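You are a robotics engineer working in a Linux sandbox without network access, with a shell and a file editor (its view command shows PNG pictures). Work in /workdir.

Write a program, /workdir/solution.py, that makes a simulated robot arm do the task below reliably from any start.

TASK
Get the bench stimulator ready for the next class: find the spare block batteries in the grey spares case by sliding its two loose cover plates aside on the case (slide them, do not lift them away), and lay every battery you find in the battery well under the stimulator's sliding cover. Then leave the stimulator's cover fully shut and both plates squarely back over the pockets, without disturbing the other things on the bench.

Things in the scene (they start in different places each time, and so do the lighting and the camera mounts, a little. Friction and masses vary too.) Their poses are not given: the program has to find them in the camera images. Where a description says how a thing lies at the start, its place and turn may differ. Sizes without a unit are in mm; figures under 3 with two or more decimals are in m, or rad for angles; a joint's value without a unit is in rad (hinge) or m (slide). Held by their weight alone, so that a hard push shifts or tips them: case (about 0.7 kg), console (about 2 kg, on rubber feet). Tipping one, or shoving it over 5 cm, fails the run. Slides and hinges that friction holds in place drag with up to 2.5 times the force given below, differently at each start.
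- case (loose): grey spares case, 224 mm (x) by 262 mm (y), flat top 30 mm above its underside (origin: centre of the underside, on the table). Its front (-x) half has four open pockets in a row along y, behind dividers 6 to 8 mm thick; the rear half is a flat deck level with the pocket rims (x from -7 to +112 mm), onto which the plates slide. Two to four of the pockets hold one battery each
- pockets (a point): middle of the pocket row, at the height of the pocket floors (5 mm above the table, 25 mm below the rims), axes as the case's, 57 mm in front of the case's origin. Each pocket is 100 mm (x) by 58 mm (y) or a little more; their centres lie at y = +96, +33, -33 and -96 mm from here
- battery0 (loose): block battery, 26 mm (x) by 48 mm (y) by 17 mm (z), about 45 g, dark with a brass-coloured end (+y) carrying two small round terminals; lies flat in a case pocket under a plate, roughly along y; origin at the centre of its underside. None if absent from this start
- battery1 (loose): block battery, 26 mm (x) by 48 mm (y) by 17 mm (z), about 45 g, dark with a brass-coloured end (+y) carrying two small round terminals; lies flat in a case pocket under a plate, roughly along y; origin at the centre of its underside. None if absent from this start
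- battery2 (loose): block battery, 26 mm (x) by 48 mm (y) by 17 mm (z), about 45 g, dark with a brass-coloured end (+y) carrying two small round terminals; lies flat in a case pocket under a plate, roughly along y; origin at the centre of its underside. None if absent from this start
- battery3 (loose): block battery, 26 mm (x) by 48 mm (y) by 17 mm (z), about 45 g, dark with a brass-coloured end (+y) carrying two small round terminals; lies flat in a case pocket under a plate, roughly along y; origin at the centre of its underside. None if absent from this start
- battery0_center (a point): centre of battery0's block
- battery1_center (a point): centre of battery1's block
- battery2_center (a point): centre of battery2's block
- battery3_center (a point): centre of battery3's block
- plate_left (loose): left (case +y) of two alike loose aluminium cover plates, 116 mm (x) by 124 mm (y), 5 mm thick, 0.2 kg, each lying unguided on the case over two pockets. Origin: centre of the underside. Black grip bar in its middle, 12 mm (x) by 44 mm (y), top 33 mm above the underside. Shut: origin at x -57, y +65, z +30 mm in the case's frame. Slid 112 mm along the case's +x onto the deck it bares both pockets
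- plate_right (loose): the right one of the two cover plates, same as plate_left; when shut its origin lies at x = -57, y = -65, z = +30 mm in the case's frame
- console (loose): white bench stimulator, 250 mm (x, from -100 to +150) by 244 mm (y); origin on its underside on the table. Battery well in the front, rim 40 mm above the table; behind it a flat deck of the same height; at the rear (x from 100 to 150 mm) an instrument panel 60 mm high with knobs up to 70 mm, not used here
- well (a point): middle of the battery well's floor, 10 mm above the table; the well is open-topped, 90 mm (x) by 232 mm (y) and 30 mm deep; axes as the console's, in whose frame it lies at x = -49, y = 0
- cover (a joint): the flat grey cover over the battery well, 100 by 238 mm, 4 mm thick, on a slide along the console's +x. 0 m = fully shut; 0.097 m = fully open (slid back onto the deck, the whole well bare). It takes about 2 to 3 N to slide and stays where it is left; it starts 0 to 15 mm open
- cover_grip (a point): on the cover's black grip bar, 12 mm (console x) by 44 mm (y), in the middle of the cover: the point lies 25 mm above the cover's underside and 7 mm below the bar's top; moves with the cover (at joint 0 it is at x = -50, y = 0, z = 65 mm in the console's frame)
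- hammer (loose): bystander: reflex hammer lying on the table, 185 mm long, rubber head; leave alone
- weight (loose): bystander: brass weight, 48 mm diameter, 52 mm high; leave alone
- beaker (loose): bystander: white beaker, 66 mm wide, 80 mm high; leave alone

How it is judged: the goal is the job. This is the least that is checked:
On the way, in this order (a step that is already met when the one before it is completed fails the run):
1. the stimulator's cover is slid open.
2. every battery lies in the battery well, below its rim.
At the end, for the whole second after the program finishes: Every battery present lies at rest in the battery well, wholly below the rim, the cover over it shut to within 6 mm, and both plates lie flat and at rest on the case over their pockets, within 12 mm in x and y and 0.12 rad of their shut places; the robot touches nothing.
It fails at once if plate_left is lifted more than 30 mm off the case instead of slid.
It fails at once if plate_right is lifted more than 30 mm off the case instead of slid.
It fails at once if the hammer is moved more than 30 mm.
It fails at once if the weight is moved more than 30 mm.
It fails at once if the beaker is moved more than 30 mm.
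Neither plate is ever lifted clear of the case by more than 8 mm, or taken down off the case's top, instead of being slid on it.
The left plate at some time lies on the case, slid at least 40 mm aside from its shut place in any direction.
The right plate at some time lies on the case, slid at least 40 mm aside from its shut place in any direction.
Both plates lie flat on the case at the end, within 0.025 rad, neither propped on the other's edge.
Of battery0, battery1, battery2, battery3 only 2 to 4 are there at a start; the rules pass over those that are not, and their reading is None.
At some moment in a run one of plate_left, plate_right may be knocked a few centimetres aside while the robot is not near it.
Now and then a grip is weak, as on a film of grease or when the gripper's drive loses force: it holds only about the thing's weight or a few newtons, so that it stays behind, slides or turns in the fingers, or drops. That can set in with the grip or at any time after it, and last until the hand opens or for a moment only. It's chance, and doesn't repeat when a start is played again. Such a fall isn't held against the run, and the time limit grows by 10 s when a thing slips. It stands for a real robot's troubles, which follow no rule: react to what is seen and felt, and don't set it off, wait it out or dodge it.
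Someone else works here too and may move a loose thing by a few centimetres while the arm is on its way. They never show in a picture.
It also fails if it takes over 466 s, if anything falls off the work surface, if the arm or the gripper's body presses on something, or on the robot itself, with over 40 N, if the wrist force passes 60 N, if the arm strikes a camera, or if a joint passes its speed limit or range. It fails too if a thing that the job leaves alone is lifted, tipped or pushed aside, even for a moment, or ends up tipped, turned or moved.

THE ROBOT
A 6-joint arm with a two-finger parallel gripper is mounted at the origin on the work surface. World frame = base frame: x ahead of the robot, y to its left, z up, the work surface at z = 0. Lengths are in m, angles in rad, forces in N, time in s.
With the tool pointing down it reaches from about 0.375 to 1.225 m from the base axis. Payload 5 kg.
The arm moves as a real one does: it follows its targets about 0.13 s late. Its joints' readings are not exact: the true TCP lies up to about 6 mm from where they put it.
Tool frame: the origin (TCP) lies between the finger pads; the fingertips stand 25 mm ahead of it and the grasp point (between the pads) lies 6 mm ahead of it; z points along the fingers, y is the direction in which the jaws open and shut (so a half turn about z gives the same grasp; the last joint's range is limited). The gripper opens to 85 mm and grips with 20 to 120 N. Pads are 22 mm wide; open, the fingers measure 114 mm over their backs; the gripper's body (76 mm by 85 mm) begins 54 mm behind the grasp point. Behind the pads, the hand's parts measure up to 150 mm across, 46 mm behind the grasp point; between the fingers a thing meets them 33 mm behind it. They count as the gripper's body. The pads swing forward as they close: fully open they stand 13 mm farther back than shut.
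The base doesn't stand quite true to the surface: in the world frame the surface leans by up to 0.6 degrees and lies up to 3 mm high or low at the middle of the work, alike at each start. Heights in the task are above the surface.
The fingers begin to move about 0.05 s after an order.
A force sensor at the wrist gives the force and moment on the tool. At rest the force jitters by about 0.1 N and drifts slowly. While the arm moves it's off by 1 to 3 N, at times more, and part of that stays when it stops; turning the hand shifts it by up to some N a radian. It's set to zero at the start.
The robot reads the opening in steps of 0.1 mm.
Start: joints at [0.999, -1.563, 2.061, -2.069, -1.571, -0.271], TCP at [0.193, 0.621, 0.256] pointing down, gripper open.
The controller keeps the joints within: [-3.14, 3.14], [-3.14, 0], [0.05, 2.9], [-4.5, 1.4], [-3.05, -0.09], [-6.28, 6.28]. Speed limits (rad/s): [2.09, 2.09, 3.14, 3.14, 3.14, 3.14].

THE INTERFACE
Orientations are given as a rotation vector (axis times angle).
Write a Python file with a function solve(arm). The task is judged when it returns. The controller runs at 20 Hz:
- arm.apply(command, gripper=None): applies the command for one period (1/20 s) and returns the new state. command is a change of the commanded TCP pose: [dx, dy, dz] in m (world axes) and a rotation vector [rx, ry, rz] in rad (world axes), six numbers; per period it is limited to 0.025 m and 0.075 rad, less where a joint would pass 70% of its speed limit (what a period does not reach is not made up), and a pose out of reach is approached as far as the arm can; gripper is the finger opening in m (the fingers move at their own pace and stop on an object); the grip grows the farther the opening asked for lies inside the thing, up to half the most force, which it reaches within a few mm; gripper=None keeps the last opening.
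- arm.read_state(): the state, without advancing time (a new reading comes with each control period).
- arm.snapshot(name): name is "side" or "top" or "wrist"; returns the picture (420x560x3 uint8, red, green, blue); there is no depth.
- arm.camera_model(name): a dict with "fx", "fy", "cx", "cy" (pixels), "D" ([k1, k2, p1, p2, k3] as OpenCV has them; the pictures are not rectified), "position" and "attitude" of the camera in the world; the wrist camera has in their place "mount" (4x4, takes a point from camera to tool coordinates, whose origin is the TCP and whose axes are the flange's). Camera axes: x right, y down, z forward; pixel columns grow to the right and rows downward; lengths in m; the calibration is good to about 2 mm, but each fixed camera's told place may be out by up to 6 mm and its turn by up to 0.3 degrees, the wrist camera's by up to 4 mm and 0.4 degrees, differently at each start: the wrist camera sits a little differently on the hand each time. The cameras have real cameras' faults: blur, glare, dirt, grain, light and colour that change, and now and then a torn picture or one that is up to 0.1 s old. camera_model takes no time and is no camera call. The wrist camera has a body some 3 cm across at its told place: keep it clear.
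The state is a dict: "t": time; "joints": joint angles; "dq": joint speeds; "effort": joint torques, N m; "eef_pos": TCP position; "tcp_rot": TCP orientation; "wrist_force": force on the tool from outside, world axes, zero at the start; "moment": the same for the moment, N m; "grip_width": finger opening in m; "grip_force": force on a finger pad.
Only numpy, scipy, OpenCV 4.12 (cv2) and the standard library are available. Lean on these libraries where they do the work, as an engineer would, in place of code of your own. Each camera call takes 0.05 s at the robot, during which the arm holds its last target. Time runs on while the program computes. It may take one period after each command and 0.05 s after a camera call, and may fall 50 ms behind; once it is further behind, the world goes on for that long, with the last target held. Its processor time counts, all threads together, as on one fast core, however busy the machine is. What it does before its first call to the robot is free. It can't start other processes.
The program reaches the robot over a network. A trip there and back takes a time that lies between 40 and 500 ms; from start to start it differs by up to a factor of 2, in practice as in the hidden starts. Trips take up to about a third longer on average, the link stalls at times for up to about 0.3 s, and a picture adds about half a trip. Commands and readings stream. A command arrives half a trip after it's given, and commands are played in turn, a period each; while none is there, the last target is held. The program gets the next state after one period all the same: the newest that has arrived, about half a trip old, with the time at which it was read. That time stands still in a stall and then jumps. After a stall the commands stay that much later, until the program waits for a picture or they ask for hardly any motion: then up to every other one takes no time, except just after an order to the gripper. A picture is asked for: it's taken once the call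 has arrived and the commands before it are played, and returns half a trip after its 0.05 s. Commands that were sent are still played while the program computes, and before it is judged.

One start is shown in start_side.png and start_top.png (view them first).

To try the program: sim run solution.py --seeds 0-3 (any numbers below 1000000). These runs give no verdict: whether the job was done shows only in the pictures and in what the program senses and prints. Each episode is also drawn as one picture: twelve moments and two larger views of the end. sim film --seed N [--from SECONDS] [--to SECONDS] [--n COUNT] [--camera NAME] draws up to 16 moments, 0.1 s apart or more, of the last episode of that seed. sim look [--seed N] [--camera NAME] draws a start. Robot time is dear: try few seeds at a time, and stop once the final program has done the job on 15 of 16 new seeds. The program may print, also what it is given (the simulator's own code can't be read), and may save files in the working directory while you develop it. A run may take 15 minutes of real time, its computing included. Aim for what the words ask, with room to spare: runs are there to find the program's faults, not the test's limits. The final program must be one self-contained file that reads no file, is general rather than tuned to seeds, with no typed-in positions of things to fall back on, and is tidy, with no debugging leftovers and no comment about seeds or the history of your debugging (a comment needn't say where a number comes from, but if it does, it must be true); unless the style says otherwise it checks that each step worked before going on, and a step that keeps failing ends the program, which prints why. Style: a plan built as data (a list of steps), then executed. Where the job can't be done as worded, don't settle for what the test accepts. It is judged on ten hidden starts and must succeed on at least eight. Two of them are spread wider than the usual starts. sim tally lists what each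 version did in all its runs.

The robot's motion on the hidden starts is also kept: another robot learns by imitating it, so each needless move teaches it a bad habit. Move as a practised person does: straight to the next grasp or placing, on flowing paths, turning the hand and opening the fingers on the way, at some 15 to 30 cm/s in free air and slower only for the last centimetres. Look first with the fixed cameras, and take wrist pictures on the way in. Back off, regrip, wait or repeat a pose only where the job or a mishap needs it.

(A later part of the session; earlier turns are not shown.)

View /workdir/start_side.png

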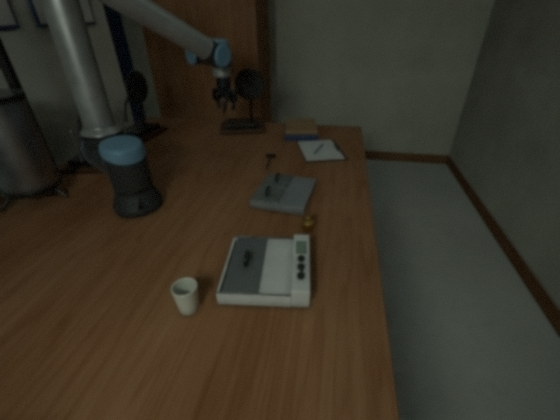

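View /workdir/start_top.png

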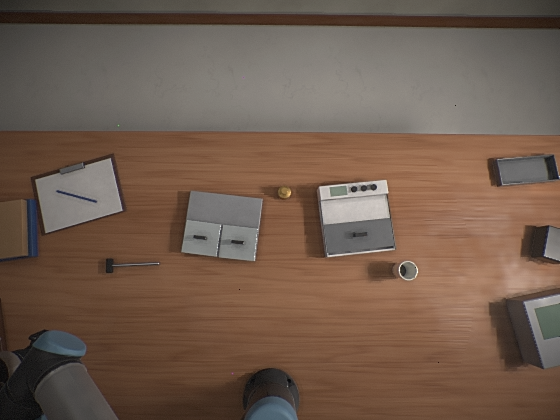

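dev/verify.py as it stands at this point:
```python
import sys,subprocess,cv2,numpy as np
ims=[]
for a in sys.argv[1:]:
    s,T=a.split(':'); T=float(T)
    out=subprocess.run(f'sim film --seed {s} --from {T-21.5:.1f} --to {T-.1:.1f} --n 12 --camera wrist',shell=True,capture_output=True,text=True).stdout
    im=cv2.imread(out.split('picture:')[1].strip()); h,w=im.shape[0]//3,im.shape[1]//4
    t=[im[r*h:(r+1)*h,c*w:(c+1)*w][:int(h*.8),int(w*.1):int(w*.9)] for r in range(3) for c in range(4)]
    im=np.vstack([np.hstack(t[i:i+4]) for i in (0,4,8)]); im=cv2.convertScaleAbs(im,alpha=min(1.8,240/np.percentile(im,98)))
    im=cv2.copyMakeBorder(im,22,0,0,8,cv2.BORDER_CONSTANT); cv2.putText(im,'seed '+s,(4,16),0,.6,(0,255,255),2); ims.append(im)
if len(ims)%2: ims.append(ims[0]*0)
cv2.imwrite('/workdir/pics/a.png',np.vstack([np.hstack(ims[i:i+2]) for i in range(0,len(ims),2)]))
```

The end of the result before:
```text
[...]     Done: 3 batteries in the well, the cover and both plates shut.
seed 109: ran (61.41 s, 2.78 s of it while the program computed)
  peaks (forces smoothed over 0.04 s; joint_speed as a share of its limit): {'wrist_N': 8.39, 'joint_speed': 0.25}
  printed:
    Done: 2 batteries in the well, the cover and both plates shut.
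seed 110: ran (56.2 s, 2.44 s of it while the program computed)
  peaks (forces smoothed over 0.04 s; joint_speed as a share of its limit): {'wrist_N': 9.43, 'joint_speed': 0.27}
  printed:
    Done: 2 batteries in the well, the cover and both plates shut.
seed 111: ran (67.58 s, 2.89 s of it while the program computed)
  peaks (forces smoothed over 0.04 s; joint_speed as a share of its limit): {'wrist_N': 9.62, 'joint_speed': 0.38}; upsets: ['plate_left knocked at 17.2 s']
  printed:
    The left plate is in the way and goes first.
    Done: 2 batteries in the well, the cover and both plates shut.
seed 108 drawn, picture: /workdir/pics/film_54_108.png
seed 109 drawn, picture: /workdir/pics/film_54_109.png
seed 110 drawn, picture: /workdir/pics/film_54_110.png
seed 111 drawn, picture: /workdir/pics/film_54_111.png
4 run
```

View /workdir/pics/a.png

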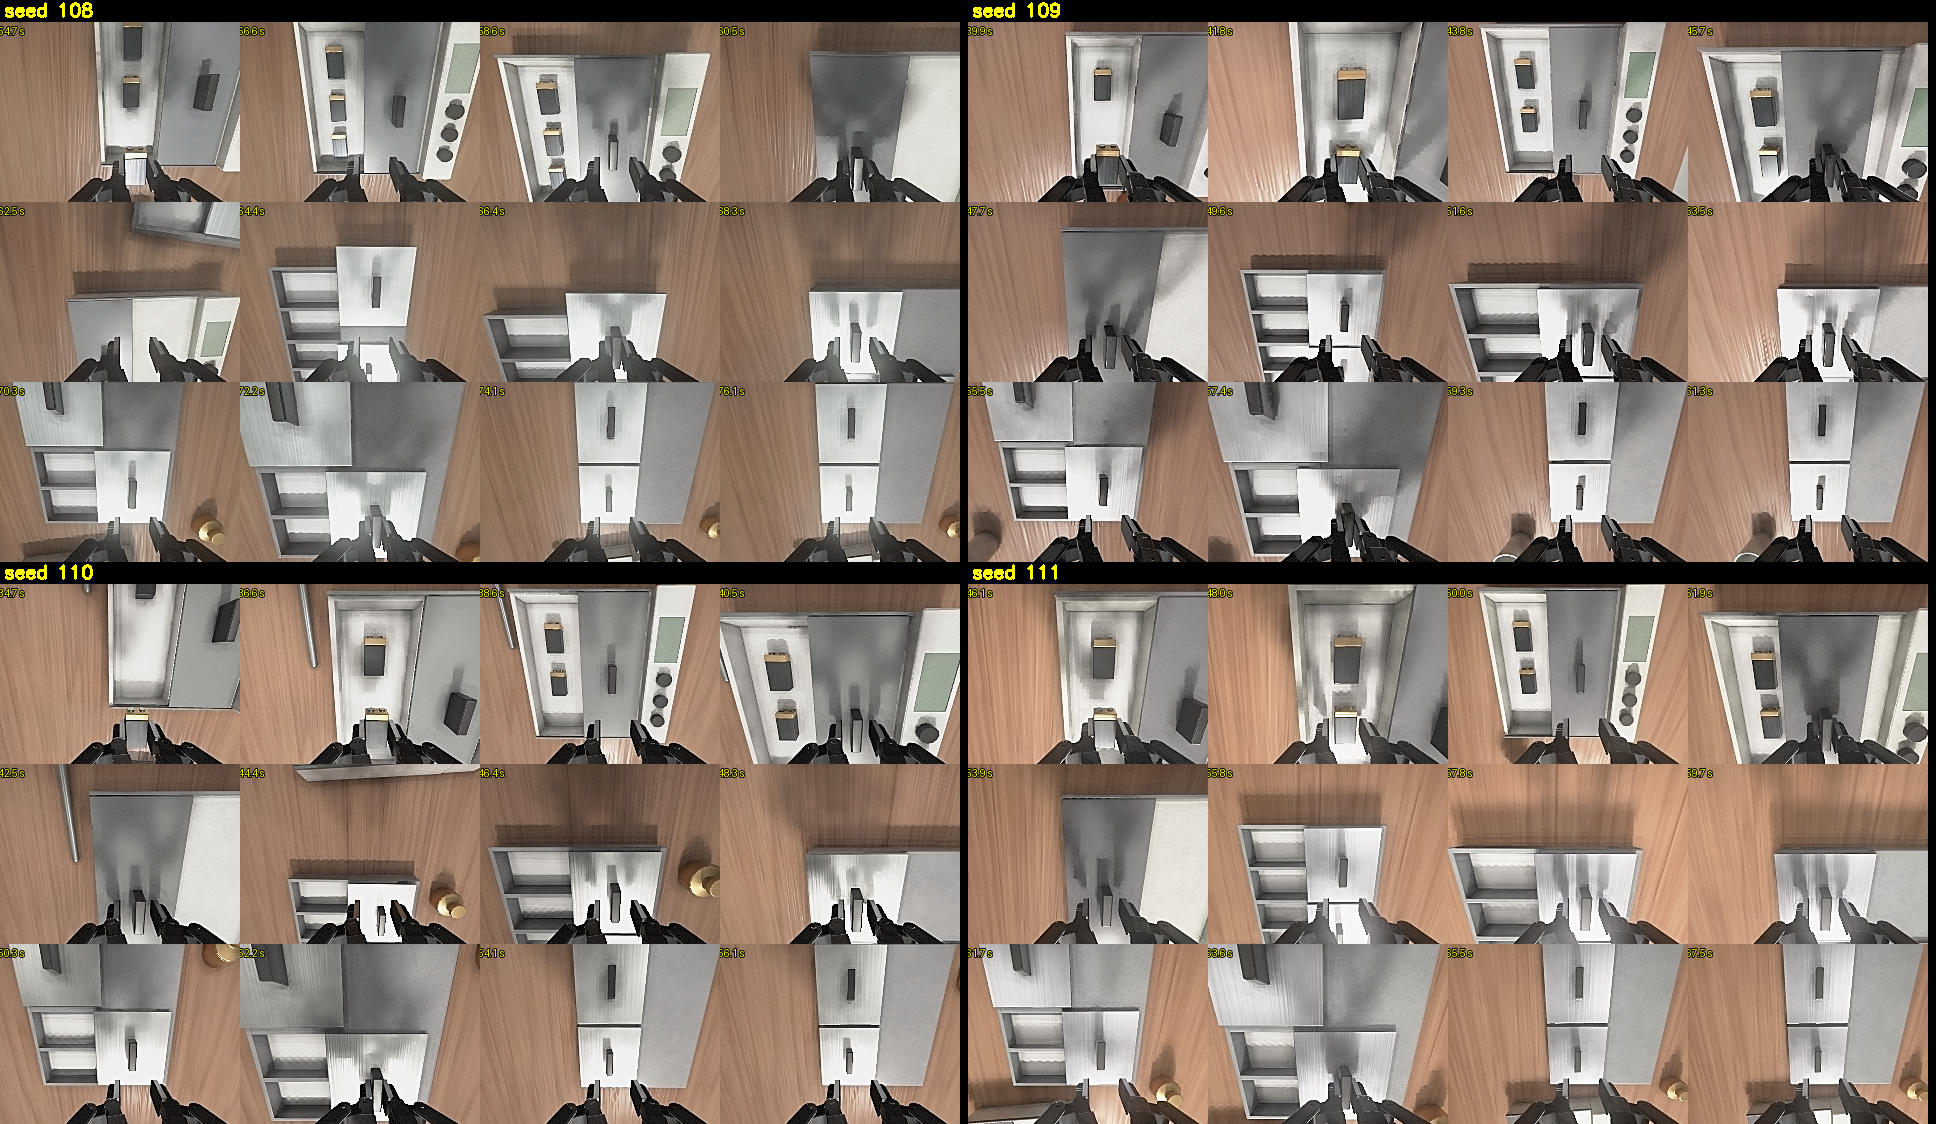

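```bash
cd /workdir && sim run solution.py --seeds 112-115 | tee /tmp/b; python3 dev/verify.py $(sed -n 's/^seed \([0-9]*\): [a-z]* (\([0-9.]*\) s.*/\1:\2/p' /tmp/b); sim tally; md5sum solution.py
```

View /workdir/pics/a.png

```text
seed 112: ran (88.89 s, 4.38 s of it while the program computed)
  peaks (forces smoothed over 0.04 s; joint_speed as a share of its limit): {'wrist_N': 12.57, 'joint_speed': 0.29}; upsets: ['plate_left knocked at 56.7 s']
  printed:
    Setback in 'lay the batteries in the well': a plate is in the way.
    Setback in 'lay the batteries in the well': the fingers lost their hold.
    Done: 4 batteries in the well, the cover and both plates shut.
seed 113: ran (68.53 s, 2.88 s of it while the program computed)
  peaks (forces smoothed over 0.04 s; joint_speed as a share of its limit): {'wrist_N': 10.75, 'joint_speed': 0.35}
  printed:
    Done: 3 batteries in the well, the cover and both plates shut.
seed 114: ran (60.64 s, 2.88 s of it while the program computed)
  peaks (forces smoothed over 0.04 s; joint_speed as a share of its limit): {'wrist_N': 47.41, 'joint_speed': 0.26}; upsets: ['plate_left knocked at 8.6 s']
  printed:
    Done: 2 batteries in the well, the cover and both plates shut.
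seed 115: stopped at 7.90 s: the force at the wrist passed 60 N (7.9 s, 0.33 s of it while the program computed)
  peaks (forces smoothed over 0.04 s; joint_speed as a share of its limit): {'wrist_N': 67.63, 'joint_speed': 0.22}
seed 112 drawn, picture: /workdir/pics/film_58_112.png
seed 113 drawn, picture: /workdir/pics/film_58_113.png
seed 114 drawn, picture: /workdir/pics/film_58_114.png
seed 115 drawn, picture: /workdir/pics/film_58_115.png
4 run
versions 1-6: 12 runs
version 7, dev/w.py: 3 runs, on seeds 9-11; peak wrist force 11 N, highest fall 70 mm, largest shift of a thing to be left alone 0 mm
version 8, dev/w.py: 4 runs, on seeds 10,12-14; peak wrist force 65 N, highest fall 70 mm, largest shift of a thing to be left alone 47 mm
version 9, dev/w.py: 2 runs, on seeds 15-16; peak wrist force 13 N, highest fall 10 mm, largest shift of a thing to be left alone 0 mm
version 10, dev/w.py: 4 runs, on seeds 17-20; peak wrist force 8 N, highest fall 2 mm, largest shift of a thing to be left alone 0 mm
version 11, dev/w.py: 4 runs, on seeds 17,21-23; peak wrist force 8 N, highest fall 0 mm, largest shift of a thing to be left alone 0 mm
version 12, dev/w.py: 4 runs, on seeds 24-27; peak wrist force 12 N, highest fall 0 mm, largest shift of a thing to be left alone 0 mm
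version 13, dev/w.py: 3 runs, on seeds 28-30; peak wrist force 13 N, highest fall 67 mm, largest shift of a thing to be left alone 0 mm
version 14, dev/w.py: 1 runs, on seeds 28; peak wrist force 10 N, highest fall 0 mm, largest shift of a thing to be left alone 0 mm
version 15, dev/w.py: 2 runs, on seeds 30-31; peak wrist force 14 N, highest fall 67 mm, largest shift of a thing to be left alone 0 mm
version 16, dev/w.py: 1 runs, on seeds 28; peak wrist force 10 N, highest fall 0 mm, largest shift of a thing to be left alone 0 mm
version 17, dev/w.py: 2 runs, on seeds 31-32; peak wrist force 16 N, highest fall 70 mm, largest shift of a thing to be left alone 0 mm
version 18, solution.py as it stands: 16 runs, on seeds 100-115; peak wrist force 68 N, highest fall 3 mm, largest shift of a thing to be left alone 0 mm
db8a85963994a68ea53e4d2289b5abda  solution.py
```

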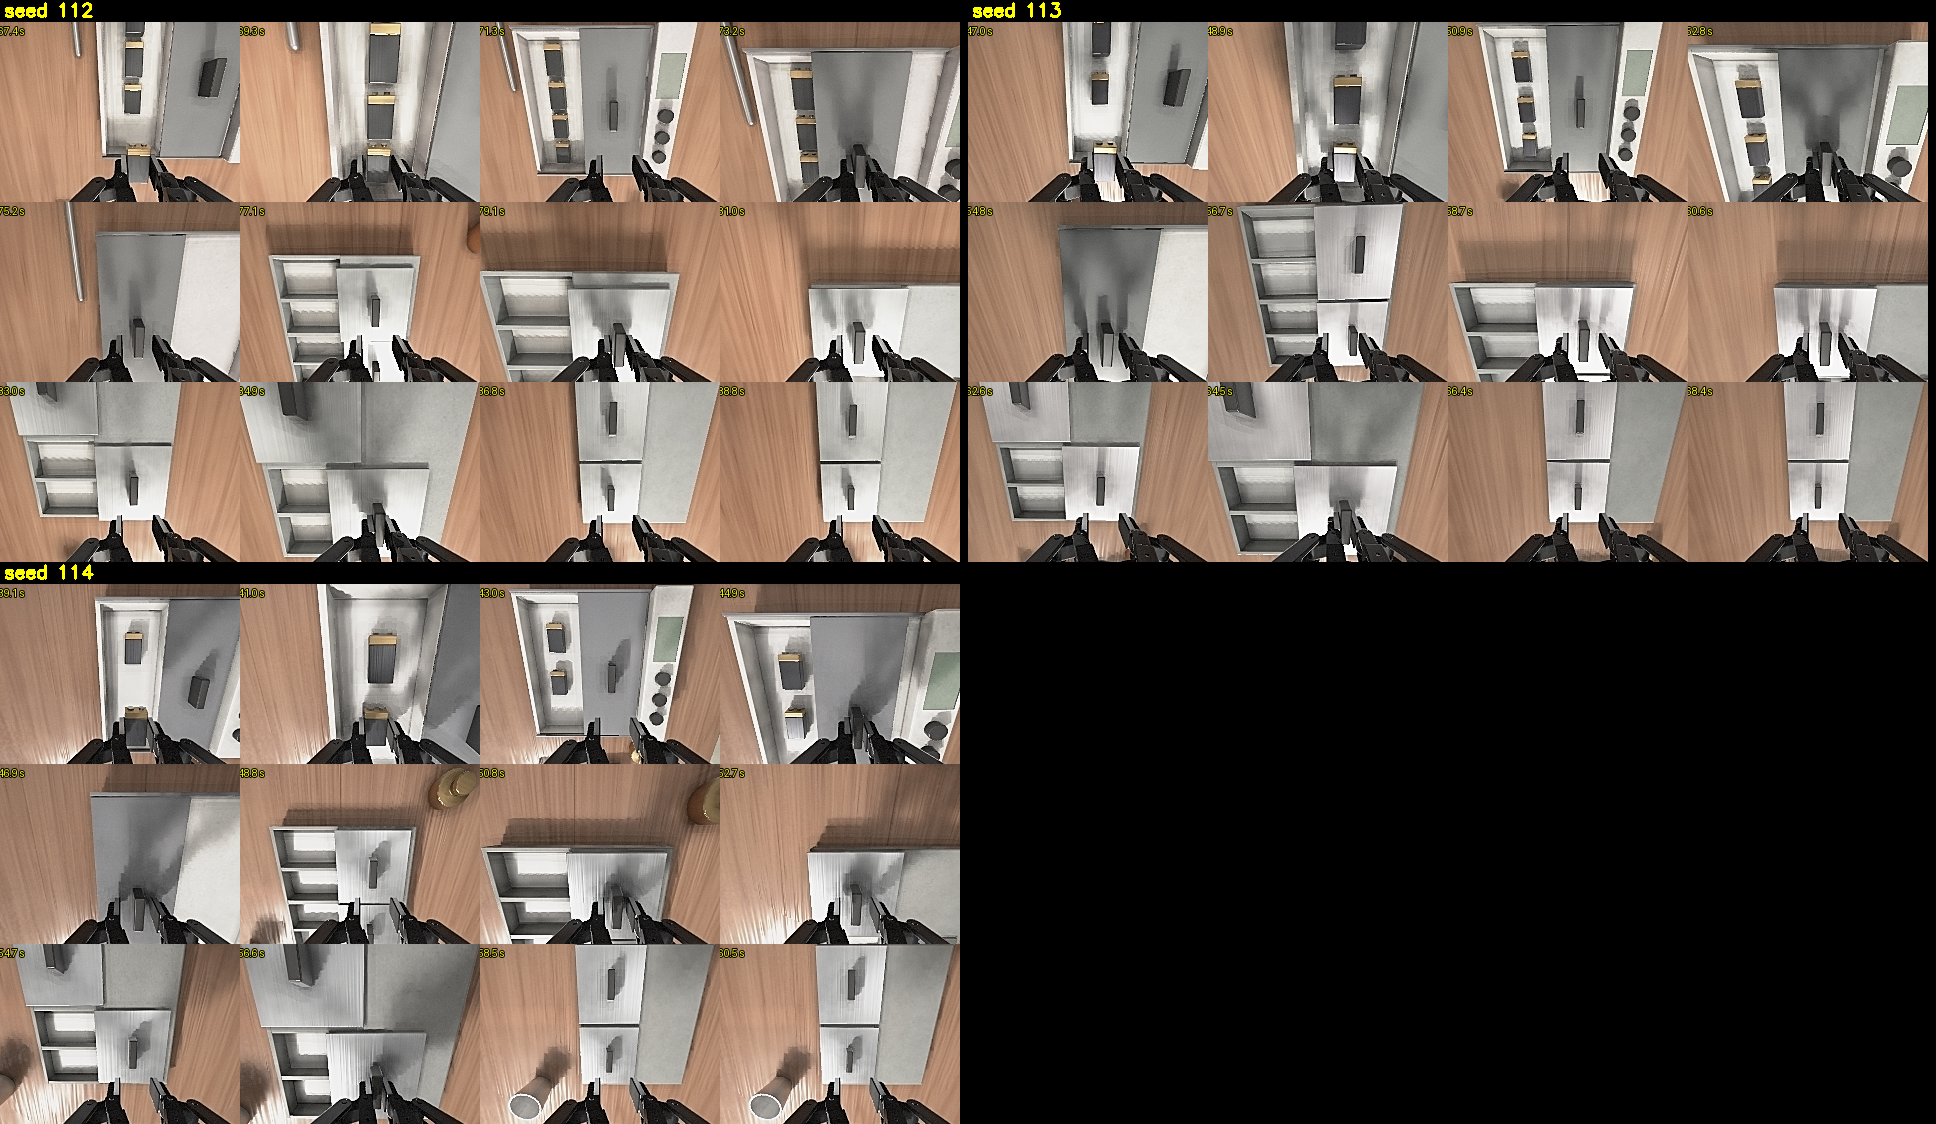

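```bash
cd /workdir && md5sum solution.py && sim film --seed 115 --from 4 --to 7.9 --n 16 --camera wrist; sim film --seed 115 --from 4 --to 7.9 --n 16 --camera side; ls -t pics | head -5
```

```bash
cd /workdir && sed -n 1,760p solution.py
```

```text
db8a85963994a68ea53e4d2289b5abda  solution.py
picture: /workdir/pics/part_22_115.png
picture: /workdir/pics/part_23_115.png
part_23_115.png
part_22_115.png
a.png
part_21_114.png
part_20_113.png
```

```text
"""Moves the spare batteries from the case into the stimulator's well and shuts everything again.

Things are found by laying the edges of their known shapes on the pictures: first roughly with a
fixed camera, then with the wrist camera just before each grasp or placing. The job is a list of
steps (make_plan), each with a goal that is tested against what was seen and felt (execute).

A pose is (x, y, z, yaw); a battery's pose has a pitch and a roll as well. The hand always points
down: its pose has x along the jaws' travel and y towards the wrist camera.
"""
import copy
import itertools
from collections import Counter, namedtuple
from functools import partial

import cv2
import numpy as np
from scipy import ndimage
from scipy.optimize import linear_sum_assignment
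from scipy.spatial.transform import Rotation

MM = 1e-3
PERIOD = 0.05


class Setback(Exception):
    """Something did not work this time."""


class Dropped(Setback):
    """The fingers turned out to be empty when the hand was at `where`."""

    def __init__(self, where):
        super().__init__("the fingers lost their hold")
        self.where = where


# ---------------------------------------------------------------------------------- geometry

def rotation(pose):
    if len(pose) == 6:
        return Rotation.from_euler("ZXY", pose[3:]).as_matrix()
    c, s = np.cos(pose[3]), np.sin(pose[3])
    return np.array([[c, -s, 0.0], [s, c, 0.0], [0.0, 0.0, 1.0]])


def to_world(pose, points):
    return np.asarray(points, float) @ rotation(pose).T + pose[:3]


def to_local(pose, points):
    return (np.asarray(points, float) - pose[:3]) @ rotation(pose)


def compose(base, local):
    """The pose `local`, given in the upright frame `base`, in the world."""
    return np.array([*to_world(base, local[:3]), base[3] + local[3], *local[4:]])


def relative(base, pose):
    return np.array([*to_local(base, pose[:3]), pose[3] - base[3], *pose[4:]])


def corners(box):
    """Corners of a box (x0, x1, y0, y1, z0, z1)."""
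    return np.array(list(itertools.product(box[0:2], box[2:4], box[4:6])), float)


def widened(box, margin):
    """Corners, in metres, of a box given in millimetres, with a margin all round."""
    return corners(np.add(box, [-margin, margin] * 3)) * MM


def steps(reach, step):
    return np.arange(-round(reach / step), round(reach / step) + 1) * step


def grid(reach, step):
    """Level points spread over a disc."""
    return np.array([(x, y, 0.0) for x, y in itertools.product(steps(reach, step), repeat=2)
                     if np.hypot(x, y) <= 1.05 * reach])


def without(poses, pose):
    return [other for other in poses if other is not pose]


def overlap(a, b):
    """Area, in square millimetres, that the convex hulls of two sets of points share in plan."""
    a, b = (cv2.convexHull(np.float32(p[:, :2] / MM)) for p in (a, b))
    return cv2.intersectConvexConvex(a, b)[0]


# ------------------------------------------------------------------------ the things' shapes

# How an edge shows: the change of (brightness, warmth of colour) on crossing it outwards, and how
# much the opposite change counts.
ON_WOOD = (0.0, 1.0, 0.0)
BRIGHT = (-0.85, 0.5, 0.2)
DARK = (0.85, 0.5, 0.0)
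GLOSSY = (0.85, 0.5, 0.6)
BRASS = (-0.25, -1.0, 0.0)
ANY = (1.0, 0.0, 1.0)

# An edge shows when just one of its two `faces` looks towards the camera.
Edge = namedtuple("Edge", "start end outward faces cue")
Pieces = namedtuple("Pieces", "points spans outward cues owner")
X, Y, Z = np.eye(3)


def mark(start, end, outward, cue):
    return Edge(start, end, outward, (Z, -Z), cue)


def outline(x0, x1, y0, y1, z, cue, sides="fblr"):
    """The front, back, left and right edges of a level rectangle."""
    edges = {"f": ((x0, y0, z), (x0, y1, z), -X), "b": ((x1, y0, z), (x1, y1, z), X),
             "l": ((x0, y1, z), (x1, y1, z), Y), "r": ((x0, y0, z), (x1, y0, z), -Y)}
    return [mark(*edges[side], cue) for side in sides]


def silhouette(box, cue, joined=None):
    """A box's edges, of which only those on its silhouette show, less those of the face `joined`."""
    points = corners(box)
    sides = np.sign(points - points.mean(0))
    edges = []
    for i, j in itertools.combinations(range(8), 2):
        faces = [np.eye(3)[k] * sides[i, k] for k in range(3) if sides[i, k] == sides[j, k]]
        if len(faces) == 2 and (joined is None or max(f @ joined for f in faces) < 1):
            edges.append(Edge(points[i], points[j], faces[0] + faces[1], faces, cue))
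    return edges


def wall_tops(x0, x1, y0, y1, z, sides="fblr"):
    """Walls on the bench that look away from the camera: the wood begins at their top edge."""
    return [edge._replace(faces=(Z, edge.outward)) for edge in outline(x0, x1, y0, y1, z, ON_WOOD, sides)]


def wall_faces(x0, x1, y0, y1, z, sides="fblr"):
    """Walls on the bench that look towards the camera: the wood begins at their foot."""
    return ([edge._replace(faces=(Z, -edge.outward)) for edge in outline(x0, x1, y0, y1, z, ANY, sides)]
            + [edge._replace(faces=(-Z, edge.outward)) for edge in outline(x0, x1, y0, y1, 0, ON_WOOD, sides)])


def hollow(x0, x1, y0, y1, z):
    """The rim of an opening: dark within where its wall shows, of any shade where the floor does."""
    return [edge._replace(faces=(Z, side * edge.outward), cue=cue)
            for edge in outline(x0, x1, y0, y1, z, None) for side, cue in ((1, DARK), (-1, ANY))]


class Shape:
    """Solid boxes, and groups (edges, length) of edges cut into pieces of about that length.

    All is given in millimetres. Every piece has the same say in a fit, so telling edges are cut finer.
    """

    def __init__(self, boxes, *groups):
        self.boxes = np.array(boxes, float).reshape(-1, 6) * MM
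        rows = []
        for edges, length in groups:
            for edge in edges:
                start, run = np.array(edge.start) * MM, np.subtract(edge.end, edge.start) * MM
                n = max(1, round(np.linalg.norm(run) / MM / length))
                rows += [(start + run * (i + 0.5) / n, run / n / 2, edge.outward, edge.faces, edge.cue)
                         for i in range(n)]
        if rows:
            self.points, self.spans, self.outward, self.faces, self.cues = map(np.array, zip(*rows))


POCKETS = [(-107, -7, y0, y1, 5, 30) for y0, y1 in ((66, 125), (4, 61), (-61, -4), (-125, -66))]
POCKET_ROW = (-107, -7, -125, 125, 5, 30)
CASE = Shape(
    [(-7, 112, -131, 131, 0, 30), (-112, -107, -131, 131, 0, 30), (-107, -7, -131, 131, 0, 5)]
    + [(-107, -7, y0, y1, 0, 30) for y0, y1 in ((125, 131), (61, 66), (-4, 4), (-66, -61), (-131, -125))],
    (wall_tops(-112, 112, -131, 131, 30), 6), (wall_faces(-112, 112, -131, 131, 30), 20),
    ([edge for pocket in POCKETS for edge in hollow(*pocket[:4], 30)], 8))
PLATE_SLAB, PLATE_BAR = (-58, 58, -62, 62, 0, 5), (-5.3, 5.3, -21, 21, 5, 33)      # bars: within their bevels
PLATE = Shape([PLATE_SLAB, PLATE_BAR], (outline(*PLATE_SLAB[:4], 5, BRIGHT), 8), (silhouette(PLATE_BAR, DARK), 6))
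WELL = (-94, -4, -116, 116, 10, 40)
CONSOLE_WALLS = [(-100, 100, -120, 120, 40, "f"), (-100, 100, -123.5, 123.5, 46, "lr"),
                 (100, 150, -122, 122, 60, "blr")]
CONSOLE = Shape(
    [(-4, 100, -122, 122, 0, 40), (100, 150, -122, 122, 0, 60), (-100, -94, -122, 122, 0, 40),
     (-94, -4, 116, 122, 0, 40), (-94, -4, -122, -116, 0, 40), (-94, -4, -116, 116, 0, 10),
     (-100, 100, 120, 124, 40, 46), (-100, 100, -124, -120, 40, 46), (113, 137, -85, 8, 60, 70)],
    ([edge for wall in CONSOLE_WALLS for edge in wall_tops(*wall)], 8),
    ([edge for wall in CONSOLE_WALLS for edge in wall_faces(*wall)], 20),
    (outline(108, 144, 25, 85, 62, DARK), 8))
COVER_SLAB, COVER_BAR = (-50, 50, -119, 119, 0, 4), (-5.3, 5.3, -21, 21, 4, 32)
COVER = Shape([COVER_SLAB, COVER_BAR], (outline(*COVER_SLAB[:4], 4, GLOSSY, "b"), 10),
              (outline(*COVER_SLAB[:4], 4, GLOSSY, "f"), 20), (silhouette(COVER_BAR, DARK), 4))
WEIGHT = Shape([(-32, 32, -32, 32, 0, 54)])
BLOCK, BAND_START = (-13, 13, -24, 24, -8.5, 8.5), 14.3
BAND = (-13.5, 13.5, BAND_START - 1, 25, -9, 9)         # round the brass end and its terminals
BLOCK_SIZE = np.ptp(corners(BLOCK), axis=0) * MM


def battery_shape(block, band, seam):
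    """A battery whose block, brass band and the seam between them are cut into pieces of these lengths."""
    return Shape(
        [(-12.7, 12.7, -23, 23, -8.3, 8.3)],
        (silhouette((-12.7, 12.7, -23, BAND_START, -8.3, 8.3), GLOSSY, joined=Y), block),
        (silhouette((-12.7, 12.7, BAND_START, 23, -8.3, 8.3), BRASS, joined=-Y), band),
        ([mark((-12.7, BAND_START, z), (12.7, BAND_START, z), -Y, BRASS) for z in (-8.3, 8.3)], seam),
        ([mark((x, BAND_START, -8.3), (x, BAND_START, 8.3), -Y, BRASS) for x in (-12.7, 12.7)], 1.5 * seam))


# The whole outline tells how a battery lies; once that is known, the sharp seam tells its turn best.
BATTERY, BATTERY_BY_SEAM = battery_shape(5, 4, 2), battery_shape(8, 8, 1)


def battery_corners(pose):
    return to_world(pose, corners(BLOCK) * MM)


def band_of(pose):
    """The point at which the brass end of a battery seems to be when seen from above."""
    return to_world(pose, 0.019 * Y) + 0.006 * Z


def as_obstacle(battery):
    """The upright box round a battery, as a body."""
    points = to_local(battery[:4], battery_corners(battery)) / MM
    return Shape([np.stack([points.min(0), points.max(0)], 1).ravel()]), battery[:4]


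def open_pads():
    """The edges of the fully open pads that the wrist camera sees, in the hand's frame."""
    edges = []
    for x, back in ((-42.8, 18), (42.8, 28)):
        side = np.sign(x)
        edges += [mark((x, 10.1, -10.8), (x, -10.1, -10.8), -side * X, GLOSSY),
                  mark((x, -10.1, -10.8), (x, -10.1, back - 10.8), -side * X, GLOSSY),
                  mark((x, 10.1, -10.8), (x + 7 * side, 10.1, -10.8), Y, GLOSSY),
                  mark((x + 2.4 * side, 10.1, -7.8), (x + 2.4 * side, 10.1, 24), side * X, GLOSSY),
                  mark((x + 2 * side, 10.1, 24.3), (x + 7.5 * side, 10.1, 24.3), Y, GLOSSY)]
    return Shape([], (edges, 3.5))


def tip_reach(opening):
    """How far the fingertips stand below the TCP."""
    return np.interp(opening / MM, [0, 30, 50, 70, 85], [25, 23.8, 21.2, 16.7, 12]) * MM


def hand_boxes(opening):
    """Boxes, in the hand's frame, round the parts of the hand that the wrist camera sees."""
    w, tip = opening / 2 / MM, -tip_reach(opening) / MM
    boxes = [(-46, 46, -33, 33, 67, 80)]
    for s in (-1, 1):
        boxes += [(s * (w - 1.5), s * (w + 16), -12, 12, tip, tip + 50),
                  (s * (w + 12), s * (0.6 * w + 52), -13, 13, tip + 44, 80),
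                  (s * (w - 9), s * (w + 12), -19, 19, tip + 62, 80)]
    return np.array(boxes) * MM


# The console's parameters are its pose and the cover's slide; the case's are its pose and then
# (x, y, yaw) of the left and of the right plate in the case's frame.
COVER_SHUT, COVER_OPEN = 0.0, 0.097
PLATES_SHUT = np.array([(-0.057, 0.065, 0.0), (-0.057, -0.065, 0.0)])
# A plate goes no farther back than the fingers need, so that a knock is less likely to send it off the case.
PLATES_ASIDE = np.array([(0.046, 0.064, 0.0), (0.046, -0.064, 0.0)])
FARTHER_ASIDE = np.array([0.006, 0.0, 0.0])


def console_bodies(q):
    return [(CONSOLE, q[:4]), (COVER, compose(q[:4], [q[4] - 0.050, 0, 0.040, 0]))]


def case_bodies(q):
    return [(CASE, q[:4])] + [(PLATE, compose(q[:4], [x, y, 0.030, a])) for x, y, a in q[4:].reshape(2, 3)]


def plan_gaps(points, bodies):
    """For each point its distance in plan to each box (negative inside), and the boxes' heights."""
    gaps = []
    for shape, pose in bodies:
        p = to_local(pose, points)[..., None, :2]
        gaps.append(np.maximum(shape.boxes[:, [0, 2]] - p, p - shape.boxes[:, [1, 3]]).max(-1))
    return np.concatenate(gaps, -1), np.concatenate([shape.boxes[:, 5] + pose[2] for shape, pose in bodies])


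def box_points(box, inset, z, n=6):
    """A level grid of points within a box given in millimetres."""
    return np.array(list(itertools.product(np.linspace(box[0] + inset[0], box[1] - inset[0], n),
                                           np.linspace(box[2] + inset[1], box[3] - inset[1], n), [z]))) * MM


def within(box, point, margin=0.0):
    return all(box[k] * MM - margin <= point[k // 2] <= box[k + 1] * MM + margin for k in (0, 2))


# ------------------------------------------------------------------------------------ vision

class View:
    """A picture with the place and attitude of the camera that took it."""

    def __init__(self, image, model, attitude, position):
        self.model, self.attitude, self.position = model, attitude, np.asarray(position, float)
        self.image = cv2.medianBlur(image, 3)
        rgb = np.sqrt(cv2.GaussianBlur(self.image.astype(np.float32), (0, 0), 0.7) + 4)
        self.shades = cv2.transform(rgb, np.float32([[1 / 3, 1 / 3, 1 / 3], [0.7, 0, -0.7]]))
        self.free = np.zeros(image.shape[:2], np.uint8)
        self.free[3:-3, 3:-3] = 1
        self.masked, self.whole = self.shades, self

    def blanking(self, things):
        """The same view with things, each given by its corners, left out."""
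        view = copy.copy(self)
        view.free = self.free * ~np.any([self.region(points) for points in things], axis=0)
        view.masked = np.where(view.free[..., None], self.shades, np.float32(np.nan))
        return view

    def pixels(self, x, y, z):
        """Column and row of points in camera axes; cv2.projectPoints is too slow for the searches."""
        m, z = self.model, np.maximum(z, 1e-3)
        x, y = x / z, y / z
        if np.any(m["D"]):
            k1, k2, p1, p2, k3 = map(float, m["D"])
            r = np.minimum(x * x + y * y, 1.5)
            k = 1 + r * (k1 + r * (k2 + r * k3))
            x, y = x * k + 2 * p1 * x * y + p2 * (r + 2 * x * x), y * k + p1 * (r + 2 * y * y) + 2 * p2 * x * y
        return float(m["fx"]) * x + float(m["cx"]), float(m["fy"]) * y + float(m["cy"])

    def project(self, points):
        c = (np.asarray(points) - self.position) @ self.attitude
        return np.stack(self.pixels(c[..., 0], c[..., 1], c[..., 2]), -1)

    def at_height(self, pixel, z):
        """The point at height z that shows at a pixel."""
        m = self.model
        matrix = np.array([[m["fx"], 0, m["cx"]], [0, m["fy"], m["cy"]], [0, 0, 1.0]])
        ray = self.attitude @ np.append(cv2.undistortPoints(np.float64([[pixel]]), matrix, m["D"]), 1)
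        return self.position + ray * (z - self.position[2]) / ray[2]

    @staticmethod
    def sample(layer, pixels):
        where = np.float32(pixels).reshape(len(pixels), -1, 2)
        return cv2.remap(layer, where, None, cv2.INTER_LINEAR).reshape(pixels.shape[:-1] + layer.shape[2:])

    def region(self, points):
        """Mask of the pixels within the points' convex hull."""
        hull = cv2.convexHull(np.int32(np.clip(self.project(points), -5000, 5000).round()))
        return cv2.fillConvexPoly(np.zeros_like(self.free), hull, 1) > 0
< truncated lines 343-488 >
....append(refine(view, case_bodies, q, [0.005, 0.005, 0.001 + rise / 3, 0.03] + [0.003, 0.003, 0.03] * 2))
        if fits[-1].share[0] > 0.75:
            break
    return max(fits, key=lambda fit: fit.share[0])


# Plan views for the first, rough search: rectangles (x0, x1, y0, y1) with their brightness.
PLAN_VIEWS = {
    "case": [(-112, 112, -131, 131, 0.5), (-115, 1, 3, 127, 0.7), (-115, 1, -127, -3, 0.7),
             (-63, -51, 43, 87, 0.1), (-63, -51, -87, -43, 0.1)],
    "console": [(-100, 150, -122, 122, 0.9), (-93, 7, -119, 119, 0.45), (-49, -37, -22, 22, 0.1),
                (113, 137, -85, 8, 0.4), (108, 142, 25, 85, 0.55)]}


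def spot(view, name):
    """Searches the whole bench for a thing's plan view; returns the match (0 to 1) and the pose."""
    def detail(layer):
        return cv2.GaussianBlur(layer, (0, 0), 0.8) - cv2.GaussianBlur(layer, (0, 0), 5)

    cell, half = 5 * MM, 40
    xs, ys = np.arange(0.05, 1.2, cell), np.arange(-0.85, 0.85, cell)
    bench = np.stack(np.broadcast_arrays(xs[:, None], ys, 0.04), -1)
    rgb = view.sample(view.image, view.project(bench)).astype(np.float32) + 8
    layers = detail(np.log(rgb.mean(2))), detail(np.log(rgb[..., 0] / rgb[..., 2]))
    line = np.arange(-half, half + 1) * cell / MM
    window = np.stack(np.broadcast_arrays(line[:, None], line, 0.0), -1)
    best = (-1.0, None)
    for yaw in np.arange(-0.8, 0.81, 0.05):
        x, y, _ = np.moveaxis(to_local([0, 0, 0, yaw], window), -1, 0)
        bright, warm = np.full(x.shape, 0.45, np.float32), np.ones(x.shape, np.float32)
        for x0, x1, y0, y1, shade in PLAN_VIEWS[name]:
            inside = (x > x0) & (x < x1) & (y > y0) & (y < y1)
            bright[inside], warm[inside] = shade, 0
        match = sum(cv2.matchTemplate(layer, detail(template), cv2.TM_CCORR_NORMED)
                    for layer, template in zip(layers, (np.log(bright + 0.1), warm))) / 2
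        i, j = np.unravel_index(match.argmax(), match.shape)
        if match[i, j] > best[0]:
            best = (match[i, j], np.array([xs[i + half], ys[j + half], 0.0, yaw]))
    return best


# A patch of brass colour in a picture: its middle and its mask.
Patch = namedtuple("Patch", "pixel mask")


def patches(strength, threshold):
    """The patches above a threshold, strongest first, each trimmed to half of its own strength."""
    n, labels, stats, _ = cv2.connectedComponentsWithStats(np.uint8(strength > threshold))
    masks = [labels == i for i in range(1, n) if stats[i, cv2.CC_STAT_AREA] >= 25]
    masks = [mask & (strength > 0.5 * np.percentile(strength[mask], 90)) for mask in masks]
    return [Patch(np.argwhere(mask).mean(0)[::-1], mask) for mask in sorted(masks, key=lambda m: -strength[m].max())]


def brass_within(view, opening, lids):
    """Patches of brass against the grey or white inside of an opening, where no lid is over it."""
    inside = view.region(opening) & (view.free > 0) & ~np.any([view.region(lid) for lid in lids], axis=0)
    if inside.sum() < 100:
        return []
    warmth = (view.shades[..., 1] - np.median(view.shades[inside, 1])) * inside
    return patches(warmth, max(0.6, 0.3 * warmth.max()))[:6]


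def brass_anywhere(view):
    """Small patches that are yellower than what is round them, be that wood or grey."""
    rgb = np.sqrt(cv2.GaussianBlur(view.image.astype(np.float32), (0, 0), 1.0) + 4)
    yellow = cv2.morphologyEx(rgb @ np.float32([-0.2, 1, -0.8]), cv2.MORPH_TOPHAT, np.ones((31, 31))) * view.free
    return patches(yellow, max(0.4, 0.25 * yellow.max()))[:8]


def face_points(box):
    """Points spread over the faces of a box given in millimetres, and the faces' normals."""
    lines = [np.linspace(low + 1.3, high - 1.3, 6) for low, high in np.reshape(box, (3, 2))]
    rows = [(point, side * np.eye(3)[axis]) for axis in range(3) for side in (-1, 1)
            for point in itertools.product(*lines[:axis], [box[2 * axis + (side > 0)]], *lines[axis + 1:])]
    points, normals = map(np.array, zip(*rows))
    return points * MM, normals


BRASS_FACES = face_points((-13, 13, BAND_START, 23, -8.5, 8.5))
DARK_FACES = face_points((-13, 13, -23, BAND_START - 1, -8.5, 8.5))


def likeness(view, patch, pose, blockers):
    """How well (0 to 1) the patch is just this battery's brass end, with a colourless block beside it."""
    def pixels(faces, inner, towards):
        points, normals = faces
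        points = to_world(pose, points[(normals @ inner < 1) & (normals @ (towards @ rotation(pose)) > 0.3)])
        return view.project(points[view.sees(points, blockers)])[None] if len(points) else np.zeros(0)

    sight = (view.position - pose[:3]) / np.linalg.norm(view.position - pose[:3])
    band = view.region(to_world(pose, corners(BAND) * MM))
    brass, block = pixels(BRASS_FACES, -Y, Z), pixels(DARK_FACES, Y, sight)
    tint = view.shades[..., 1] / view.shades[..., 0]
    covered = (band & patch.mask).sum() / patch.mask.sum()
    glare = view.image[..., 1] > 245
    filled = view.sample(np.float32(patch.mask | glare), brass).mean() if brass.size > 20 else 0.7
    colourless = (view.sample(tint, block) < 0.55 * np.median(tint[patch.mask])).mean() if block.size > 20 else 0.7
    return covered * filled * colourless


def rests(pose, scene, bench):
    """Whether a battery could lie so: its core inside nothing, and borne up on all sides of its middle."""
    core = to_world(pose, np.vstack([box_points(BLOCK, (3.5, 3.5), z, 12) for z in (-5, 0, 5)]))
    gaps, tops = plan_gaps(core, scene)
    if (np.maximum(gaps, core[:, 2:] - tops) < 0).any() or core[:, 2].min() < bench:
        return False
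    borne = core[core[:, 2] - np.where(gaps < 0.004, tops, bench).max(1) < 0.0075]
    footing = np.float32((borne - pose[:3])[:, :2] / MM)
    return len(footing) > 0 and cv2.pointPolygonTest(cv2.convexHull(footing), (0, 0), True) > -3


# A battery as seen: its pose, the contrast along its edges and its likeness (both 0 to 1).
Sighting = namedtuple("Sighting", "pose contrast likeness")
LEVEL = [0.004, 0.004, 0.0004, 0.12, 0.002, 0.002]      # how far a pose's six numbers may be off
LEANING = [0.004, 0.004, 0.004, 0.12, 0.2, 0.2]
LEAST_MERIT = 0.23                                      # for believing in a battery that has fallen


def merit(sighting):
    return sighting.contrast * sighting.likeness


def fit_battery(view, guesses, shifts, spread, blockers, count=1, shape=BATTERY):
    """Refines the `count` best guessed poses, each tried with all the shifts; yields pose and contrast."""
    scores = np.array([scan(view, [(shape, pose)], shifts, 1.4, blockers) for pose in guesses])
    for i in np.argsort(-scores.max(1))[:count]:
        fit = refine(view, lambda q: [(shape, q)], guesses[i] + np.pad(shifts[scores[i].argmax()], (0, 3)),
                     spread, blockers, widths=(2, 1.5, 1.5))
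        yield fit.q, scan(view, [(BATTERY, fit.q)], np.zeros((1, 3)), 1.4, blockers)[0]


def batteries_on(view, patch, floor, attitudes, spread, scene, count, shape=BATTERY):
    """The likeliest batteries, in the attitudes (yaw, pitch, roll) on a floor, whose brass end is the patch."""
    guesses = []
    for attitude in attitudes:
        pose = np.array([0, 0, 0, *attitude])
        band, height = band_of(pose), floor - battery_corners(pose)[:, 2].min()
        pose[:3] = view.at_height(patch.pixel, height + band[2]) - band
        guesses.append(pose)
    return [Sighting(pose, contrast, likeness(view, patch, pose, scene))
            for pose, contrast in fit_battery(view, guesses, grid(0.006, 0.0012), spread, scene, count, shape)]


def fallen_battery(view, patch, scene, bench):
    """The battery at a brass patch, lying any way round on whatever is there, or leaning on it."""
    yaws = np.arange(-np.pi, np.pi, np.pi / 18)
    lies = [([(yaw, 0, roll) for yaw in yaws], LEVEL, 1.0) for roll in (0, np.pi / 2)]
    lies += [([(yaw, pitch, 0) for yaw in yaws[:18] for pitch in (-np.pi / 2, np.pi / 2)], LEVEL, 0.95)]
    lies += [([(yaw, *tilt) for yaw in yaws for tilt in tilts], LEANING, 0.85)
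             for tilts in ([(0.6, 0), (-0.6, 0)], [(0, 0.7), (0, -0.7)])]
    floors = np.append(bench, plan_gaps(np.zeros(3), scene)[1])
    best = Sighting(None, 0.0, 0.0)
    for floor in floors[np.unique(floors.round(3), return_index=True)[1]]:
        gaps, tops = plan_gaps(view.at_height(patch.pixel, floor + 0.015) + grid(0.024, 0.003), scene)
        if not np.isclose(np.where(gaps < 0, tops, bench).max(1), floor, atol=MM).any():
            continue
        for attitudes, spread, odds in lies:
            if spread is LEVEL or merit(best) < 0.4:
                for seen in batteries_on(view, patch, floor, attitudes, spread, scene, 3):
                    seen = seen._replace(likeness=odds * seen.likeness)
                    if merit(seen) > merit(best) and rests(seen.pose, scene, bench):
                        best = seen
    return best


def batteries_in(view, bodies, box, known):
    """Poses, in the frame of the first body, of the batteries that show in its open box.

    A known battery that shows only in part keeps its pose; one whose brass is bleached is told by its outline.
    """
    def is_new(pose):
        return all(np.linalg.norm(pose[:3] - b[:3]) > 0.015 for b in found)

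    base, found = bodies[0][1], []
    lids = [to_world(pose, corners(shape.boxes[0])) for shape, pose in bodies[1:]]
    floor = base[2] + box[4] * MM
    for patch in brass_within(view, to_world(base, box_points(box, (2, 2), box[5])), lids):
        same = [b for b in known if np.linalg.norm(view.project(band_of(compose(base, b))) - patch.pixel) < 15]
        attitudes = [(base[3] + yaw, 0, 0) for yaw in steps(0.4, 0.1)]
        attitudes += [(base[3] + b[3] + turn, 0, np.pi / 2 * (abs(b[5]) > 1)) for b in same for turn in steps(0.1, 0.1)]
        seen = max(batteries_on(view, patch, floor, attitudes, LEVEL, bodies, 2, BATTERY_BY_SEAM), key=merit)
        whole = view.sees(battery_corners(seen.pose), []).all()
        off_centre = abs(relative(base, seen.pose)[0] - (box[0] + box[1]) / 2 * MM) > 0.018
        in_wall = off_centre and not rests(seen.pose, bodies, base[2])
        if whole and (in_wall or seen.likeness < 0.7 or seen.contrast < 0.27):
            other = fallen_battery(view, patch, bodies + [as_obstacle(compose(base, b)) for b in found], base[2])
            if merit(other) > max(LEAST_MERIT, merit(seen) + (-0.06 if in_wall else 0.06)):
                seen = other
        pose = same[0] if same and not whole else relative(base, seen.pose)
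        if seen.likeness > 0.45 and seen.contrast > 0.14 and is_new(pose):
            found.append(pose)
            known = without(known, same[0]) if same else known
    for battery in filter(is_new, known):
        if view.sees(battery_corners(compose(base, battery)), []).all():
            (pose, contrast), = fit_battery(view, [compose(base, battery)], grid(0.004, MM), LEVEL, bodies)
            if contrast > 0.18:
                found.append(relative(base, pose))
    return found


def held_battery(view, hand, held):
    """The battery's pose in the hand, where it may have slid down or swung round between the pads."""
    opening = np.ptp(battery_corners(held)[:, 0]) / MM
    pads = [(Shape([(s * opening / 2, s * opening / 2 + 7 * s)[::s] + (-11, 11, -23, 14) for s in (-1, 1)]), hand)]
    down = np.arange(-0.016, 0.003, 0.001)[:, None] * Z

    def swung(angle):
        turn = Rotation.from_rotvec(angle * X) * Rotation.from_matrix(rotation(held))
        return compose(hand, [*held[:3], *turn.as_euler("ZXY")])

    (_, as_grasped), = fit_battery(view, [swung(0.0)], down[-6:], [0.001, 0.002, 0.001, 0.03, 0.03, 0.02], pads)
    (pose, as_slipped), = fit_battery(view, [swung(a) for a in np.arange(-1.5, 1.51, 0.1)], down,
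                                      [0.001, 0.003, 0.003, 0.03, 0.15, 0.02], pads)
    slipped = as_slipped > as_grasped + 0.05
    return relative(hand, pose) if slipped else held, slipped


# ------------------------------------------------------------------------------------ motion

FREE, NEAR, SLIDE, GENTLE = 0.28, 0.16, 0.13, 0.06      # speeds, m/s
ACCELERATION = 0.9
TURN_RADIUS = 0.25          # a turn of the hand counts as a move on this radius
TRAVEL_HEIGHT = 0.125       # hand and battery pass over everything on the bench
INNER_REACH = 0.375

# A leg of a path: where it ends, how fast, how widely its end is rounded and the fingers' opening on it.
Leg = namedtuple("Leg", "pose speed blend opening", defaults=(FREE, 0.0, None))


def raised(pose, rise):
    return pose + np.array([0, 0, rise, 0])


def trajectory(start, legs):
    """One smooth motion through the legs: the pose and the index of the leg for each period."""
    scale = np.array([1, 1, 1, TURN_RADIUS])
    nodes = np.array([start] + [leg.pose for leg in legs]) * scale
    points, owners = [nodes[0]], [0]
    for i, leg in enumerate(legs[:-1]):
        before, corner, after = nodes[i:i + 3]
        entry, leave = (corner + (end - corner) * min(share, leg.blend / (np.linalg.norm(end - corner) + 1e-9))
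                        for end, share in ((before, 0.5 if i else 0.9), (after, 0.5)))
        for u in np.linspace(0, 1, 41):
            points.append((1 - u) ** 2 * entry + 2 * u * (1 - u) * corner + u ** 2 * leave)
            owners.append(i + (u > 0.5))
    points, owners = np.array(points + [nodes[-1]]), np.array(owners + [len(legs) - 1])
    length = np.append(0, np.cumsum(np.linalg.norm(np.diff(points, axis=0), axis=1)))
    if length[-1] < 0.3 * MM:
        return [(legs[-1].pose, len(legs) - 1)]

    s, ds = np.linspace(0, length[-1], max(5, int(length[-1] / MM)), retstep=True)
    path = np.stack([np.interp(s, length, column) for column in points.T], 1)
    owners = owners[np.searchsorted(length, s).clip(max=len(owners) - 1)]
    bend = np.linalg.norm(np.gradient(np.gradient(path, ds, axis=0), ds, axis=0), axis=1)
    limit = np.minimum(np.array([leg.speed for leg in legs])[owners] ** 2, 1.3 * ACCELERATION / (bend + 1e-6))
    limit[[0, -1]] = 0
    gain = 2 * ACCELERATION * s
    speed = np.sqrt(np.abs(np.minimum(np.minimum.accumulate(limit - gain) + gain,
                                      np.minimum.accumulate((limit + gain)[::-1])[::-1] - gain)))
    times = np.append(0, np.cumsum(2 * ds / (speed[1:] + speed[:-1])))
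    along = np.interp(np.arange(-1, np.ceil(times[-1] / PERIOD) + 3) * PERIOD, times, s)
    along = np.convolve(along, np.ones(3) / 3, "valid")
    poses = np.stack([np.interp(along, s, column) for column in path.T], 1) / scale
    return list(zip(poses, owners[np.searchsorted(s, along).clip(max=len(s) - 1)]))


class Robot:
    """The arm, the gripper and the cameras."""

    def __init__(self, arm):
        self.arm, self.state = arm, arm.read_state()
        self.pose, self.opening = self.measured(), self.state["grip_width"]
        self.cameras = {name: arm.camera_model(name) for name in ("top", "side", "wrist")}
```

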